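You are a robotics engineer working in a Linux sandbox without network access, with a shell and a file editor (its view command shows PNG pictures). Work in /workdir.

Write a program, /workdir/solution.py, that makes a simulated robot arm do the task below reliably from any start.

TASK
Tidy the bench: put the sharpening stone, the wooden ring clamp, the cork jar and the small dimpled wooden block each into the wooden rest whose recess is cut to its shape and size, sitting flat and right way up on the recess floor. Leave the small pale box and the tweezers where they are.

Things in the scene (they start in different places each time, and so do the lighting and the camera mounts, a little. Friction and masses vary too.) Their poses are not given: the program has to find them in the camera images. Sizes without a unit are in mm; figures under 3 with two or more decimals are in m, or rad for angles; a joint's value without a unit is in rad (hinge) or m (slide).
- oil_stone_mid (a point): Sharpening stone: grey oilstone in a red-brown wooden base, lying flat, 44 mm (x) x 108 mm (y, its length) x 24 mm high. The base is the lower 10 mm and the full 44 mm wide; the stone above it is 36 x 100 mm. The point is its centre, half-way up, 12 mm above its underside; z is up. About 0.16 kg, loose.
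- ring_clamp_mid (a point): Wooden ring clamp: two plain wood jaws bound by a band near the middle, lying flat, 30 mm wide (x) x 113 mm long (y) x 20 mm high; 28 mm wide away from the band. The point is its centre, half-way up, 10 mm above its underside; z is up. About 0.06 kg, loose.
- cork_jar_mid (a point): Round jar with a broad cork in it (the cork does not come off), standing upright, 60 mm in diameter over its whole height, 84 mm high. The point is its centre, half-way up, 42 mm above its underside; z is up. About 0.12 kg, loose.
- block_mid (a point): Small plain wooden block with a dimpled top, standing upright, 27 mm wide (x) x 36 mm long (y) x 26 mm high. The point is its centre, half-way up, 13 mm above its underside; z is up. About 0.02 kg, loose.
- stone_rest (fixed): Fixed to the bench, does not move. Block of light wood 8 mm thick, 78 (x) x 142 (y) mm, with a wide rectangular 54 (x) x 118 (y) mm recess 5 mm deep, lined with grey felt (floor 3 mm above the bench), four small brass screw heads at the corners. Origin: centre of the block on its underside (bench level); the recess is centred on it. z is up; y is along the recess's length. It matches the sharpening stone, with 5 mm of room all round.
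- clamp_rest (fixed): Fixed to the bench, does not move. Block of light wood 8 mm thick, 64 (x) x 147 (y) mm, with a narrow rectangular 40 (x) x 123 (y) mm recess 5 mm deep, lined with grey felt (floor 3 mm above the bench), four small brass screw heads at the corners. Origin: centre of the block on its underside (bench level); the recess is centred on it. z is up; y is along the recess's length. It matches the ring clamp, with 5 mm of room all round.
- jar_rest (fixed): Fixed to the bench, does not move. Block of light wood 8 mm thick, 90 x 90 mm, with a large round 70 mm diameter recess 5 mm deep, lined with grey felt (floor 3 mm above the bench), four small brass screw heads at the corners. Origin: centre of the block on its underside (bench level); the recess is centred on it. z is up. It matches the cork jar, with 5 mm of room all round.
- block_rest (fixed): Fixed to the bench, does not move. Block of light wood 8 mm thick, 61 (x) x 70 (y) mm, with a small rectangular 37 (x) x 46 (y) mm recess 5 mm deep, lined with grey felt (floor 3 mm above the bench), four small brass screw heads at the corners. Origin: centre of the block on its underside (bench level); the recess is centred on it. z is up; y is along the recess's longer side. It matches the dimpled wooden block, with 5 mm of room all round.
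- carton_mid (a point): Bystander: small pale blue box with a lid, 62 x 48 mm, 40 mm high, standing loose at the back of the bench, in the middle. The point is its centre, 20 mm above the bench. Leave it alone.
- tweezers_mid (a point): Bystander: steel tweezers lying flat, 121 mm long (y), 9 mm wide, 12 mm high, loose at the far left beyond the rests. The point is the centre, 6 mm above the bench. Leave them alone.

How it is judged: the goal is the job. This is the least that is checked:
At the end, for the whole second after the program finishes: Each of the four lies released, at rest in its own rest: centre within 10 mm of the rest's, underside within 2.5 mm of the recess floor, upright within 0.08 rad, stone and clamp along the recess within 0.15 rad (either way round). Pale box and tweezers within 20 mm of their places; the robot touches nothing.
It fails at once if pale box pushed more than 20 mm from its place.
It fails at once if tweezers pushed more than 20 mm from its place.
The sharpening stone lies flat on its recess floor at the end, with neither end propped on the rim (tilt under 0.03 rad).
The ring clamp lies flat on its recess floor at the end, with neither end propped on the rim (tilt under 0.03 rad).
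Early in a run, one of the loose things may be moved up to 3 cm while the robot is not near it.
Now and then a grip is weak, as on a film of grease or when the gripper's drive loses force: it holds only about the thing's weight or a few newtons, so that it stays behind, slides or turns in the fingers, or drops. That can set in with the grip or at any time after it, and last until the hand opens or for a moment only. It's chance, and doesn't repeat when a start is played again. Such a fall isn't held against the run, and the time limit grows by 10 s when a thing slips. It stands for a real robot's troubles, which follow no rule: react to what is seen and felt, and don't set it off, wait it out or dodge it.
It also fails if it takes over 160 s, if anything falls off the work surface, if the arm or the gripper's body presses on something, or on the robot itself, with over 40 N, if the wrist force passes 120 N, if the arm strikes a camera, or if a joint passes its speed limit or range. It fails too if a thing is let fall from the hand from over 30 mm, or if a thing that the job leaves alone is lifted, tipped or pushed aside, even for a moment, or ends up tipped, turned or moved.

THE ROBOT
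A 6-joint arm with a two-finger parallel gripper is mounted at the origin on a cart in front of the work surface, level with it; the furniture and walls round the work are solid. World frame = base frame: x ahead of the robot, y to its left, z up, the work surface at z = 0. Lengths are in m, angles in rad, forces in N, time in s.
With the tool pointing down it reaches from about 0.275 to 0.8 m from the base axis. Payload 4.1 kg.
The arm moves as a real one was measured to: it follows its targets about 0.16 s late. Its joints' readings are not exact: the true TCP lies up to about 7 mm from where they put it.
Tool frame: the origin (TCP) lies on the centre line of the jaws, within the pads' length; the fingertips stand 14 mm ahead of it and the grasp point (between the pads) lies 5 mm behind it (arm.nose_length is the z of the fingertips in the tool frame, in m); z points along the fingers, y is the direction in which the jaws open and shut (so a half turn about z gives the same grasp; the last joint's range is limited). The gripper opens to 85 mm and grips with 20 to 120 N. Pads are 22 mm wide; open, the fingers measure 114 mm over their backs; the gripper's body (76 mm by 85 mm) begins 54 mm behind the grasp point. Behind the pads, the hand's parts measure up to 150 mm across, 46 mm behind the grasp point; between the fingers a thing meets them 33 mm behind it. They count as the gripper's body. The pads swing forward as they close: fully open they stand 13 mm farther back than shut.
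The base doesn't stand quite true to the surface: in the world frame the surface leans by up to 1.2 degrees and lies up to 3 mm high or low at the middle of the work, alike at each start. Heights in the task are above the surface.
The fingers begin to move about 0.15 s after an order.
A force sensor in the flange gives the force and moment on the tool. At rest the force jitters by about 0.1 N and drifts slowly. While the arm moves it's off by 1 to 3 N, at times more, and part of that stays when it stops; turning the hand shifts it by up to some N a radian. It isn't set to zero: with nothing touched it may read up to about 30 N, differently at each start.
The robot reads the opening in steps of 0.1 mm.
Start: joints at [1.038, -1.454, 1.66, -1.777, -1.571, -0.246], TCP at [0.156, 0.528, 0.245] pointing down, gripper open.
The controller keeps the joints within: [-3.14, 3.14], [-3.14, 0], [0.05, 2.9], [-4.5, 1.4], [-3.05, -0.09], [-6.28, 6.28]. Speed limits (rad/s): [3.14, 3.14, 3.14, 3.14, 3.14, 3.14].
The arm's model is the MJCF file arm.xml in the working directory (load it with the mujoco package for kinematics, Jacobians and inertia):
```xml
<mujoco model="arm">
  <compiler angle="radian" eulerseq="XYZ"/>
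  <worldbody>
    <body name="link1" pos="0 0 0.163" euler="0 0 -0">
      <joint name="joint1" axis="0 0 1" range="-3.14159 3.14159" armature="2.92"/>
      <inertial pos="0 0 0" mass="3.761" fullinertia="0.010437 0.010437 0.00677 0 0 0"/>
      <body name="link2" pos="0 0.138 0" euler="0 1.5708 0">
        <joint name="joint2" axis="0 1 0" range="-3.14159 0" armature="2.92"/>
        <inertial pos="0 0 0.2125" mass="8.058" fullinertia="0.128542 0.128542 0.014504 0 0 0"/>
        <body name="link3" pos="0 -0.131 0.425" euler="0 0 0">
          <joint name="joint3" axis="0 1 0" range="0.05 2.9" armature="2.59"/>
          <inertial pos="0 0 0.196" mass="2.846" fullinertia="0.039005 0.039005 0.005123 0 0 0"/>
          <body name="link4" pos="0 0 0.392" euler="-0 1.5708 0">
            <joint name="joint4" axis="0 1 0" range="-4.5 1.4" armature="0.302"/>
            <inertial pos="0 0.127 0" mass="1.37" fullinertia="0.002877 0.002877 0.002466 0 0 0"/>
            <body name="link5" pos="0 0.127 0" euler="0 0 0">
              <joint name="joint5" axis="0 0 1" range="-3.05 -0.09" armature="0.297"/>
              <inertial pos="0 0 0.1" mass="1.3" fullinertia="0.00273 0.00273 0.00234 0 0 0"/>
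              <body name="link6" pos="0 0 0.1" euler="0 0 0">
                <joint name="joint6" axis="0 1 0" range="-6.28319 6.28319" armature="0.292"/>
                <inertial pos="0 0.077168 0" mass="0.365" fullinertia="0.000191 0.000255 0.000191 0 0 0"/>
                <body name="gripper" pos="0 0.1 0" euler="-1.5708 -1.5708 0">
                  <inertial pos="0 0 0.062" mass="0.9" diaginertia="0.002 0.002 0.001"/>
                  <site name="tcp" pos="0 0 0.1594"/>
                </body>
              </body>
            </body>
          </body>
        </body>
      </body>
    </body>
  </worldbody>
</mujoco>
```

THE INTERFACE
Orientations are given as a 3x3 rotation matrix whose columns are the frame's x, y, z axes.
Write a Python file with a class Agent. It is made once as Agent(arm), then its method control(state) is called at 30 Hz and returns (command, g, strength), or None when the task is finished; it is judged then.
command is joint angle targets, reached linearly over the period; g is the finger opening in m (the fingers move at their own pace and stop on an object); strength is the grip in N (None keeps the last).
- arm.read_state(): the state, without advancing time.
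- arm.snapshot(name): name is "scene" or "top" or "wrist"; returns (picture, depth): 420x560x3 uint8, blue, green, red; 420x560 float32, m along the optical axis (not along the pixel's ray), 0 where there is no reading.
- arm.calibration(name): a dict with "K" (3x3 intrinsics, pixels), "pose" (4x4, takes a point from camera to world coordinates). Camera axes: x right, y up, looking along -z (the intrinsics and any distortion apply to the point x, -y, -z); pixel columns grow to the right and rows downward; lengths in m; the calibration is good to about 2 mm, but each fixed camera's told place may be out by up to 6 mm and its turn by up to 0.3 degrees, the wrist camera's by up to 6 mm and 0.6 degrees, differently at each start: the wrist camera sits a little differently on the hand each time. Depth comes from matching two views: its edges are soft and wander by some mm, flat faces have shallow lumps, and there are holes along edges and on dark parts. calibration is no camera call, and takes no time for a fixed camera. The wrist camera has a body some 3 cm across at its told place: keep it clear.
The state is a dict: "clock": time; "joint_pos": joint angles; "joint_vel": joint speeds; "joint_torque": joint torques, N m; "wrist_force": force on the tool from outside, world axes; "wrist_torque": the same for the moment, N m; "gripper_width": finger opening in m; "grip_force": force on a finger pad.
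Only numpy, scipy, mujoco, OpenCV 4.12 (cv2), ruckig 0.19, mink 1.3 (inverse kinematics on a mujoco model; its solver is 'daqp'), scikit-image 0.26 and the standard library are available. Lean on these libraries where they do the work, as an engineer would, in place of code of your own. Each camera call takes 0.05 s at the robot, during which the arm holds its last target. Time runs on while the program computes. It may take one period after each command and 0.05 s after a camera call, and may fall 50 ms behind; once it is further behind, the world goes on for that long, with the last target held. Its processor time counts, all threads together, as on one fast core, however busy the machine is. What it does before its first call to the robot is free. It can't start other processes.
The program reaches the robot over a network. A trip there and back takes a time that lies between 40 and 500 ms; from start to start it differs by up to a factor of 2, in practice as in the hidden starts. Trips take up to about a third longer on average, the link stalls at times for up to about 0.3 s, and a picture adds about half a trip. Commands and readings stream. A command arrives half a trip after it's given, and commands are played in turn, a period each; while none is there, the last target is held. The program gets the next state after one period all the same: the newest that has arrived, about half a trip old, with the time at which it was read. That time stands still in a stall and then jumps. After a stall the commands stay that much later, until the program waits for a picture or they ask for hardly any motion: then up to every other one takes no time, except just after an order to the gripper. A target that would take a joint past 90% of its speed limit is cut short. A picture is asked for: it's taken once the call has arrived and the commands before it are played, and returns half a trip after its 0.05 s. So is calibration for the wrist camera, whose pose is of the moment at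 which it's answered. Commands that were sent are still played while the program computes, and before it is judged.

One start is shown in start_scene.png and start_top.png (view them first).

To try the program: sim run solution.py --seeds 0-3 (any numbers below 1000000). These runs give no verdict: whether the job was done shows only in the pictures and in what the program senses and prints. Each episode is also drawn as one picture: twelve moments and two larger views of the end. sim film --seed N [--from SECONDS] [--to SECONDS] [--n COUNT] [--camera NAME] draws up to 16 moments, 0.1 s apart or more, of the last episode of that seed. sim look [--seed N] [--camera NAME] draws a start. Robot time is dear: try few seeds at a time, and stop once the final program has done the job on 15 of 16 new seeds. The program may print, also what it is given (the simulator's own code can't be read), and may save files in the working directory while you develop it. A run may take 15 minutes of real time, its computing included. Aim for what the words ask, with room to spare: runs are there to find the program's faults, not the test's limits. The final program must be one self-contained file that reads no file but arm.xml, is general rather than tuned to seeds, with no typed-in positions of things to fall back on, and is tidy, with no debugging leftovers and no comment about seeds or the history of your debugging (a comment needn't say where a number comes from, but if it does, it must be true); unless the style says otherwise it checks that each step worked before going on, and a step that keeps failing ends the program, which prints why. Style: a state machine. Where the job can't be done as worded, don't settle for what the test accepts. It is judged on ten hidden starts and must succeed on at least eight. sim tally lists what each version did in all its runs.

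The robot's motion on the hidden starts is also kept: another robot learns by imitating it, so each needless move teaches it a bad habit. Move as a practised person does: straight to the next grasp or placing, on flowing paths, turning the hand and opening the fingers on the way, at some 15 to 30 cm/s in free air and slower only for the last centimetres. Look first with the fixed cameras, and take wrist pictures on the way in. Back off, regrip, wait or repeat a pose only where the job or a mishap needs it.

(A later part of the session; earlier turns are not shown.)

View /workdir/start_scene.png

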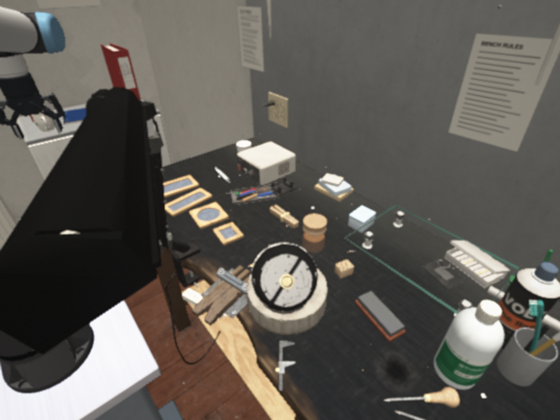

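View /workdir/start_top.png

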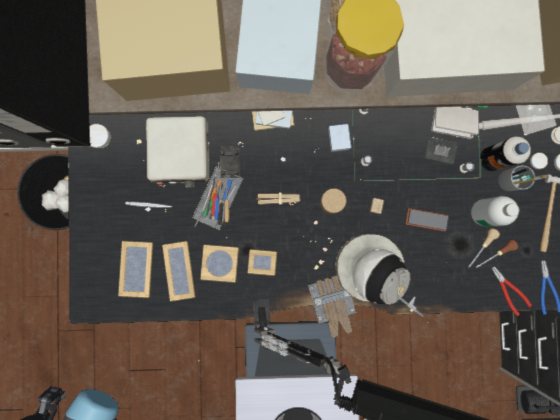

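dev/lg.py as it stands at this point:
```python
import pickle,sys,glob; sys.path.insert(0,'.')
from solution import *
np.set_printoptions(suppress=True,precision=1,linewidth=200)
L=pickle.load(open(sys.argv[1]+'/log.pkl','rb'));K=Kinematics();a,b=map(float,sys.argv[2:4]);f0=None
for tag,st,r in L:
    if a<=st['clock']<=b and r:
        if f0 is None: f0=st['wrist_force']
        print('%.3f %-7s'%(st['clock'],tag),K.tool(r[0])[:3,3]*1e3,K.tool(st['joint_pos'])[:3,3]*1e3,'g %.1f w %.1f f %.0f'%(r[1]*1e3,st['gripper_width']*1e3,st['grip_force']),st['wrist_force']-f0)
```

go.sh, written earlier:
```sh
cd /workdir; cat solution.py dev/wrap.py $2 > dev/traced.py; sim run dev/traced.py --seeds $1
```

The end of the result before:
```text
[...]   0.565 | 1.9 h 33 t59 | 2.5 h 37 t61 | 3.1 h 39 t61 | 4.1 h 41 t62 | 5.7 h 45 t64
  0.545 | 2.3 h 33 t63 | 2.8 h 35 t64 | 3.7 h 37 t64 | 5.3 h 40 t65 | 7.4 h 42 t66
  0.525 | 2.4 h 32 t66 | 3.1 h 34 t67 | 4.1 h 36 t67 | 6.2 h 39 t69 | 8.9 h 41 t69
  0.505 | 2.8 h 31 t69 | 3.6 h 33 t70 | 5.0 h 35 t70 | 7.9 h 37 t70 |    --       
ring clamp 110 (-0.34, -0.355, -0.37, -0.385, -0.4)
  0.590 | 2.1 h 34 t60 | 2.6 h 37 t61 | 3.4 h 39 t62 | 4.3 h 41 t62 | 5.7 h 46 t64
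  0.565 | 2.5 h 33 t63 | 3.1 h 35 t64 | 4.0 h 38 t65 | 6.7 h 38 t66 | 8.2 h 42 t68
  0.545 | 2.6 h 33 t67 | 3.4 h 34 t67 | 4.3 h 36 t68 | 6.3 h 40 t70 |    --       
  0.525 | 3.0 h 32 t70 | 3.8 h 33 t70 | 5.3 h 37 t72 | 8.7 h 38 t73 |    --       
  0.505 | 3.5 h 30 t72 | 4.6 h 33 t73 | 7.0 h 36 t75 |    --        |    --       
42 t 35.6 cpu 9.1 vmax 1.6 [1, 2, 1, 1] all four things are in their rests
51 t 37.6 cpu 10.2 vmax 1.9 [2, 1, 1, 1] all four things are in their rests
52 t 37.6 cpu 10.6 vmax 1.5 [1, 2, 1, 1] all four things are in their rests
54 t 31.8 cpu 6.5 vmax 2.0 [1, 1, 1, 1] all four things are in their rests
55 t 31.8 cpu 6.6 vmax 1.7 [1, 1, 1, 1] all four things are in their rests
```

```bash
cd /workdir && export OMP_NUM_THREADS=1 OPENBLAS_NUM_THREADS=1 && bash dev/go.sh 0-1
```

```text
seed 0: ran (57.4 s, 2.28 s of it while the program computed)
  peaks (forces smoothed over 0.04 s; joint_speed as a share of its limit): {'wrist_N': 34.71, 'joint_speed': 0.63}
  printed:
    data/r20869654
       0.0 reach sharp -> [0.6298 0.0677 0.0917] az 73 tilt 46 w 0.0854
          aim sharp d [-6.8 -0.8 -0.2] yaw 0.020 tilt 0.002 [0.6188 0.0283 1.3053]
       4.6 take sharp -> [0.619  0.029  0.0303] az 74 tilt 47 w 0.0620 cost 0.6 [ 1.2992  0.8146  0.0129 -0.0007]
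       6.3 carry sharp -> [0.5074 0.1401 0.0598] az -12 tilt 48 w 0.0344
          align rest d [-4.05 -4.9  -0.01] z 0.0001
          align sharp d [-0.5 -0.3 -0.3] yaw 0.000 tilt 0.016 [ 0.5055  0.1405 -0.2029]
       8.4 lower sharp -> [0.4595 0.1945 0.0332] az -9 tilt 47 w 0.0344
          check sharp d [ 0.7 -0.7  2.7] yaw 0.000 tilt 0.001 [ 0.4585  0.1941 -0.1579]
      10.6 s  the sharpening stone is in its rest
      10.6 reach dimpl -> [ 0.6349 -0.2198  0.0908] az 14 tilt 44 w 0.0620
          aim dimpl d [-2.5 -9.   0. ] yaw 0.056 tilt 0.011 [ 0.6069 -0.2372  0.2126]
      13.6 take dimpl -> [ 0.6044 -0.2379  0.0298] az 14 tilt 46 w 0.0620 cost 2.2 [ 0.2473  0.8065  0.0135 -0.0047]
      15.4 carry dimpl -> [0.4679 0.3363 0.0613] az 85 tilt 44 w 0.0245
          align rest d [-2.01 -4.   -0.01] z 0.0017
          align dimpl d [-0.9  1.7 -0.1] yaw -0.000 tilt 0.021 [0.4666 0.3394 1.4737]
      19.3 lower dimpl -> [0.4493 0.3032 0.0358] az 85 tilt 45 w 0.0245
          check dimpl d [-0.2  0.1  2.8] yaw 0.000 tilt 0.008 [0.4498 0.3058 1.491 ]
      21.2 s  the dimpled block is in its rest
      21.2 reach cork  -> [ 0.6419 -0.0746  0.1333] az 58 tilt 34 w 0.0450
          aim cork  d [ 1.6 -8.8 -0.3] yaw -0.000 tilt 0.003 [ 0.6336 -0.0988 -0.0002]
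      24.4 take cork  -> [ 0.6302 -0.1049  0.0676] az 60 tilt 36 w 0.0850 cost 0.1 [1.0549 0.637  0.054  0.0002]
      26.1 carry cork  -> [0.4958 0.4179 0.0991] az 60 tilt 30 w 0.0571
          align rest d [-1.78 -1.05  0.  ] z 0.0016
          align cork  d [  5.1 -31.7 -11.3] yaw 0.008 tilt 0.373 [ 0.5087  0.4003 -0.004 ]
      29.9 lower cork  -> [0.4609 0.3999 0.0891] az 29 tilt 20 w 0.0501
          braked [ -0.1382   1.3757 -12.8254]
          check cork  d [10.4 12.3  6.7] yaw -0.009 tilt 0.147 [ 0.4739  0.4208 -0.0467]
      31.8 s  the cork jar is not properly in its rest
      31.8 reach cork  -> [0.4846 0.4344 0.1305] az 52 tilt 33 w 0.0780
          aim cork  d [0.6 1.2 6.9] yaw -0.009 tilt 0.149 [ 0.4744  0.4221 -0.0556]
      33.5 take cork  -> [0.4694 0.4171 0.0765] az 45 tilt 29 w 0.0850 cost 0.0 [0.7827 0.502  0.0532 0.0001]
      35.2 carry cork  -> [0.4737 0.4209 0.0975] az 42 tilt 24 w 0.0566
          align rest d [ 0.14 -3.56 -0.  ] z 0.0026
          align cork  d [-3.2 -1.3 -1.5] yaw -0.010 tilt 0.150 [ 0.48    0.4289 -0.1229]
      36.6 lower cork  -> [0.4667 0.4092 0.0734] az 45 tilt 37 w 0.0565
          check cork  d [0.8 0.  2.7] yaw -0.000 tilt 0.001 [ 0.4641  0.4053 -0.1122]
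      38.4 s  the cork jar is in its rest
      38.4 reach ring  -> [ 0.6179 -0.2818  0.0846] az 35 tilt 61 w 0.0780
          aim ring  d [-4.   0.7 -0. ] yaw -3.123 tilt 0.012 [ 0.5752 -0.3468 -1.6527]
      42.5 slide ring  -> [ 0.5834 -0.31    0.034 ] az 35 tilt 60 w 0.0540
      45.0 slide ring  -> [ 0.6076 -0.1273  0.0358] az 35 tilt 57 w -0.0000
      46.6 reach ring  -> [ 0.6038 -0.1282  0.0808] az 82 tilt 56 w 0.0000
          aim ring  d [-0.6 -0.8  0.1] yaw 0.018 tilt 0.008 [ 0.5986 -0.1634 -1.6344]
      48.6 take ring  -> [ 0.5989 -0.1603  0.0267] az 85 tilt 57 w 0.0540 cost 1.7 [1.4917 1.0024 0.0104 0.0009]
      50.5 carry ring  -> [0.492  0.0256 0.0561] az 6 tilt 56 w 0.0259
          align rest d [-5.86 -4.2  -0.04] z -0.0006
          align ring  d [ 3.   0.9 -0.3] yaw 3.142 tilt 0.011 [0.4867 0.0243 0.1136]
      53.0 lower ring  -> [0.4559 0.0793 0.0298] az 3 tilt 57 w 0.0283
          check ring  d [2.7 0.  3.2] yaw -3.123 tilt 0.007 [ 0.452   0.079  -3.0685]
      55.0 s  the ring clamp is in its rest
      55.0 leave ring  -> [0.486  0.0809 0.0855] az 3 tilt 57 w 0.0480
      55.9 s  all four things are in their rests
seed 1: ran (49.82 s, 1.93 s of it while the program computed)
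  peaks (forces smoothed over 0.04 s; joint_speed as a share of its limit): {'wrist_N': 12.28, 'joint_speed': 0.48}
  printed:
    data/r20869414
       0.0 reach ring  -> [0.6068 0.0586 0.0926] az 98 tilt 29 w 0.0854
          aim ring  d [12.2  2.3  0.3] yaw 0.018 tilt 0.008 [ 0.6136  0.0252 -1.4216]
       4.2 take ring  -> [0.6134 0.0262 0.0276] az 98 tilt 29 w 0.0540 cost 0.8 [ 1.7167  0.506   0.0104 -0.0003]
       6.1 carry ring  -> [0.4415 0.3004 0.0578] az 180 tilt 30 w 0.0268
          align rest d [  5.55 -10.9   -0.03] z 0.0007
          align ring  d [-0.7 -0.6 -0.1] yaw -0.000 tilt 0.007 [ 0.4422  0.3001 -0.019 ]
       8.7 lower ring  -> [0.4493 0.2971 0.0315] az 178 tilt 29 w 0.0267
          check ring  d [ 0.1 -0.1  3.2] yaw 0.000 tilt 0.009 [ 0.4497  0.2969 -0.034 ]
      10.5 s  the ring clamp is in its rest
      10.5 reach cork  -> [ 0.6356 -0.0603  0.1327] az 50 tilt 33 w 0.0480
          aim cork  d [  0.8 -17.3  -0. ] yaw -0.000 tilt 0.001 [ 0.6248 -0.0913 -0.0001]
      13.4 take cork  -> [ 0.6209 -0.0968  0.0667] az 55 tilt 36 w 0.0850 cost 0.1 [0.9652 0.6211 0.0536 0.0004]
      15.1 carry cork  -> [0.4754 0.2027 0.0974] az 51 tilt 30 w 0.0569
          align rest d [  5.76 -11.17  -0.  ] z 0.0000
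          align cork  d [-0.1 -2.5 -0.7] yaw -0.000 tilt 0.010 [ 0.4835  0.2111 -0.0711]
      17.8 lower cork  -> [0.4353 0.1871 0.0709] az 52 tilt 36 w 0.0567
          check cork  d [0.7 0.7 2.9] yaw -0.000 tilt 0.001 [ 0.4394  0.1914 -0.0685]
      19.6 s  the cork jar is in its rest
      19.6 reach dimpl -> [ 0.6272 -0.2252  0.0858] az 17 tilt 49 w 0.0780
          aim dimpl d [-1.2 15.9  0. ] yaw -0.056 tilt 0.012 [ 0.603  -0.2497 -2.8833]
      22.7 take dimpl -> [ 0.6013 -0.2503  0.0294] az 18 tilt 48 w 0.0620 cost 2.2 [ 0.319   0.8388  0.0137 -0.0039]
      24.5 carry dimpl -> [0.4476 0.454  0.0636] az 91 tilt 45 w 0.0245
          align rest d [ 6.96 -9.73 -0.02] z 0.0024
          align dimpl d [ 2.5 -1.7  0.2] yaw -0.000 tilt 0.022 [ 0.446   0.4551 -1.5597]
      28.8 lower dimpl -> [0.4416 0.4143 0.0365] az 89 tilt 47 w 0.0254
          check dimpl d [-0.4 -0.1  3. ] yaw 0.000 tilt 0.014 [ 0.4418  0.4156 -1.586 ]
      30.6 s  the dimpled block is in its rest
      30.6 reach sharp -> [ 0.5828 -0.3137  0.0813] az 38 tilt 68 w 0.0450
          aim sharp d [-11.1  -3.7  -0.1] yaw -0.020 tilt 0.004 [ 0.537  -0.3923  1.4081]
      34.8 slide sharp -> [ 0.5501 -0.3493  0.0368] az 40 tilt 69 w 0.0620
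      37.2 slide sharp -> [ 0.6049 -0.114   0.0403] az 40 tilt 62 w 0.0000
      39.2 reach sharp -> [ 0.5993 -0.1156  0.0836] az 80 tilt 57 w -0.0000
          aim sharp d [ 1.5 -0.  -0.1] yaw 0.020 tilt 0.002 [ 0.5921 -0.1556  1.4282]
      41.2 take sharp -> [ 0.5927 -0.1514  0.0274] az 82 tilt 57 w 0.0620 cost 1.2 [1.4247 0.9964 0.0123 0.0027]
      42.9 carry sharp -> [0.5055 0.035  0.0619] az 1 tilt 56 w 0.0346
          align rest d [  2.98 -11.3   -0.02] z -0.0007
          align sharp d [-1.3 -0.4 -0. ] yaw 0.000 tilt 0.018 [0.5005 0.0348 0.0297]
      45.2 lower sharp -> [0.4508 0.0863 0.031 ] az 7 tilt 57 w 0.0346
          check sharp d [ 0.7 -0.1  2.7] yaw -0.000 tilt 0.004 [0.4454 0.0859 0.122 ]
      47.4 s  the sharpening stone is in its rest
      47.4 leave sharp -> [0.4808 0.0898 0.0865] az 7 tilt 57 w 0.0620
      48.3 s  all four things are in their rests
seed 0 drawn, picture: /workdir/pics/film_24_0.png
seed 1 drawn, picture: /workdir/pics/film_24_1.png
2 run
```

```bash
cd /workdir && python dev/lg.py data/r20869654 25.5 31.5 | awk 'NR%3==0'; python dev/show.py data/r20869654 >/dev/null
```

View /workdir/data/a.png

View /workdir/pics/film_24_0.png

```text
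25.558 take+   [ 630.2 -104.9   67.6] [ 631.1 -103.1   70.4] g 0.0 w 85.0 f 0 [-0.3 -0.2 -0.3]
25.650 take+   [ 630.2 -104.9   67.6] [ 630.5 -104.2   68.6] g 0.0 w 85.0 f 0 [ 0.3 -0.3  0. ]
25.767 take+   [ 630.2 -104.9   67.6] [ 630.2 -104.7   67.8] g 0.0 w 85.0 f 0 [ 0.3 -0.2  0.9]
25.867 take+   [ 630.2 -104.9   67.6] [ 630.2 -104.9   67.6] g 0.0 w 82.6 f 0 [-0.1 -0.2  0.6]
25.967 take+   [ 630.2 -104.9   67.6] [ 630.2 -104.9   67.6] g 0.0 w 69.4 f 0 [-0.2 -0.1  1.1]
26.058 take+   [ 630.2 -104.9   67.6] [ 630.3 -104.9   67.8] g 0.0 w 57.4 f 47 [-1.1  1.6  5.2]
26.217 carry   [ 630.2 -104.9   67.6] [ 630.4 -104.8   68. ] g 0.0 w 56.9 f 47 [-0.8  1.9  5.8]
26.308 carry   [ 630.2 -104.9   68.8] [ 630.4 -104.9   67.9] g 0.0 w 57.3 f 26 [ 0.4 -0.6 -0.2]
26.417 carry   [ 630.2 -104.9   72.7] [ 630.2 -104.9   67.6] g 0.0 w 58.4 f 13 [ 0.5 -0.4  0.3]
26.533 carry   [ 629.9 -103.9   81.3] [ 630.2 -104.9   67.6] g 0.0 w 58.4 f 13 [ 0.5 -0.4  0.2]
26.608 carry   [628.1 -97.   91.1] [ 630.2 -104.8   67.8] g 0.0 w 58.4 f 13 [ 0.3 -0.8 -0.5]
26.733 carry   [624.7 -82.5  98.9] [ 630.1 -104.9   69.8] g 0.0 w 58.4 f 8 [ 0.3 -1.  -1.4]
26.833 carry   [621.  -61.1 105.4] [ 630.  -104.6   74.6] g 0.0 w 57.7 f 10 [-0.7 -0.9 -1.5]
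26.917 carry   [617.6 -37.8 108.8] [ 629.6 -102.9   80.8] g 0.0 w 57.3 f 13 [ 0.2 -0.6 -2.1]
26.917 carry   [613.8 -14.3 110. ] [ 629.6 -102.9   80.8] g 0.0 w 57.3 f 13 [ 0.2 -0.6 -2.1]
27.133 carry   [609.4   9.2 110.4] [624.7 -80.7  98.2] g 0.0 w 51.4 f 47 [ 0.1  0.8 -0.9]
27.217 carry   [604.3  32.6 111. ] [623.3 -73.  101.6] g 0.0 w 50.8 f 47 [-0.2  1.2 -1.6]
27.325 carry   [598.7  55.9 112.3] [622.2 -68.3 103.3] g 0.0 w 50.3 f 47 [ 1.2 -1.4 -2.5]
27.433 carry   [592.7  79.1 114.2] [619.9 -53.3 106.2] g 0.0 w 50.2 f 47 [ 0.2 -1.6 -0.7]
27.508 carry   [586.3 102.2 116.2] [617.8 -38.  107.9] g 0.0 w 50.1 f 47 [ 1.2  0.3 -0.2]
27.608 carry   [579.7 125.3 117.9] [614.2 -15.5 109.3] g 0.0 w 50.1 f 47 [ 0.6 -0.1 -1. ]
27.708 carry   [572.9 148.4 119.3] [609.8   7.8 110. ] g 0.0 w 50.1 f 47 [-0.  -0.  -0.8]
27.800 carry   [566.  171.5 120.2] [605.3  29.2 110.7] g 0.0 w 50.1 f 47 [ 0.6  0.6 -1.4]
27.933 carry   [558.9 194.6 120.6] [597.8  60.2 112.5] g 0.0 w 50.1 f 47 [-1.  -1.6 -2. ]
28.033 carry   [551.7 217.5 120.6] [591.8  83.3 114.4] g 0.0 w 50.1 f 47 [ 0.6  0.3 -0.4]
28.108 carry   [544.5 240.3 120. ] [587.  100.7 115.8] g 0.0 w 50.0 f 47 [-0.1 -0.2 -1.7]
28.233 carry   [537.4 263.  119. ] [578.8 129.5 117.9] g 0.0 w 50.0 f 47 [-0.4  0.  -2.3]
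28.333 carry   [530.2 285.8 117.5] [572.  152.6 119.2] g 0.0 w 50.0 f 47 [ 0.5  0.5 -0.9]
28.417 carry   [523.1 308.5 115.6] [566.2 171.9 119.9] g 0.0 w 50.0 f 47 [-1.6 -0.5 -0.7]
28.417 carry   [515.9 331.3 113.4] [566.2 171.9 119.9] g 0.0 w 50.0 f 47 [-1.6 -0.5 -0.7]
28.417 carry   [509.2 354.1 110.7] [566.2 171.9 119.9] g 0.0 w 50.0 f 47 [-1.6 -0.5 -0.7]
28.717 carry   [503.4 377.  107.4] [544.8 240.6 119.7] g 0.0 w 50.0 f 47 [ 1.   0.3 -2.2]
28.833 carry   [499.2 397.4 103.7] [536.9 265.2 118.6] g 0.0 w 50.0 f 47 [-0.9 -0.4 -2.8]
28.917 carry   [496.9 411.1 100.7] [532.6 278.8 117.7] g 0.0 w 50.0 f 47 [ 0.7 -1.3 -2.4]
29.033 carry   [496.  417.   99.3] [525.3 302.1 115.9] g 0.0 w 50.0 f 47 [-0.4 -0.4 -2. ]
29.125 carry   [495.8 417.9  99.1] [519.  322.4 114.1] g 0.0 w 50.0 f 47 [ 1.4 -0.4 -1.3]
29.233 carry+  [495.8 417.9  99.1] [511.8 346.9 111.3] g 0.0 w 50.0 f 47 [ 0.2 -2.4 -3.3]
29.308 lower   [495.8 417.9  99.1] [507.3 363.9 109.1] g 0.0 w 50.0 f 47 [-1.3 -1.  -0.9]
29.958 lower   [494.7 417.3  99.4] [496.4 417.7 100.4] g 0.0 w 50.1 f 77 [ 0.9 -2.4 12.9]
30.050 lower   [489.9 414.9 100.4] [496.3 417.7 100.4] g 0.0 w 50.1 f 75 [ 0.7 -2.4 13.3]
30.150 lower   [481.5 410.5 102.4] [496.3 417.7 100.4] g 0.0 w 50.1 f 75 [ 0.5 -3.2 13.5]
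30.150 lower   [470.3 404.8 104.9] [496.3 417.7 100.4] g 0.0 w 50.1 f 75 [ 0.5 -3.2 13.5]
30.358 lower   [463.  401.  105.1] [495.2 417.  100.4] g 0.0 w 50.1 f 75 [ 2.8 -2.2  6. ]
30.467 lower   [461.  400.   98.6] [493.2 416.2 100.3] g 0.0 w 50.1 f 74 [ 2.2 -1.2  2.4]
30.567 lower   [460.9 399.9  92.9] [491.1 415.5 100.3] g 0.0 w 50.1 f 73 [ 1.3 -0.5 -0.9]
30.650 lower   [460.9 399.9  91.2] [486.3 413.3 100.8] g 0.0 w 50.1 f 72 [-0.2  0.4 -3.4]
30.767 lower+  [460.9 399.9  91.2] [476.1 407.7 103.1] g 78.0 w 50.1 f 72 [-0.9 -0.2 -2.9]
31.358 lower+  [460.9 399.9  91.2] [460.9 399.9  91.3] g 78.0 w 67.9 f 0 [ 0.6 -0.9 -2. ]
```

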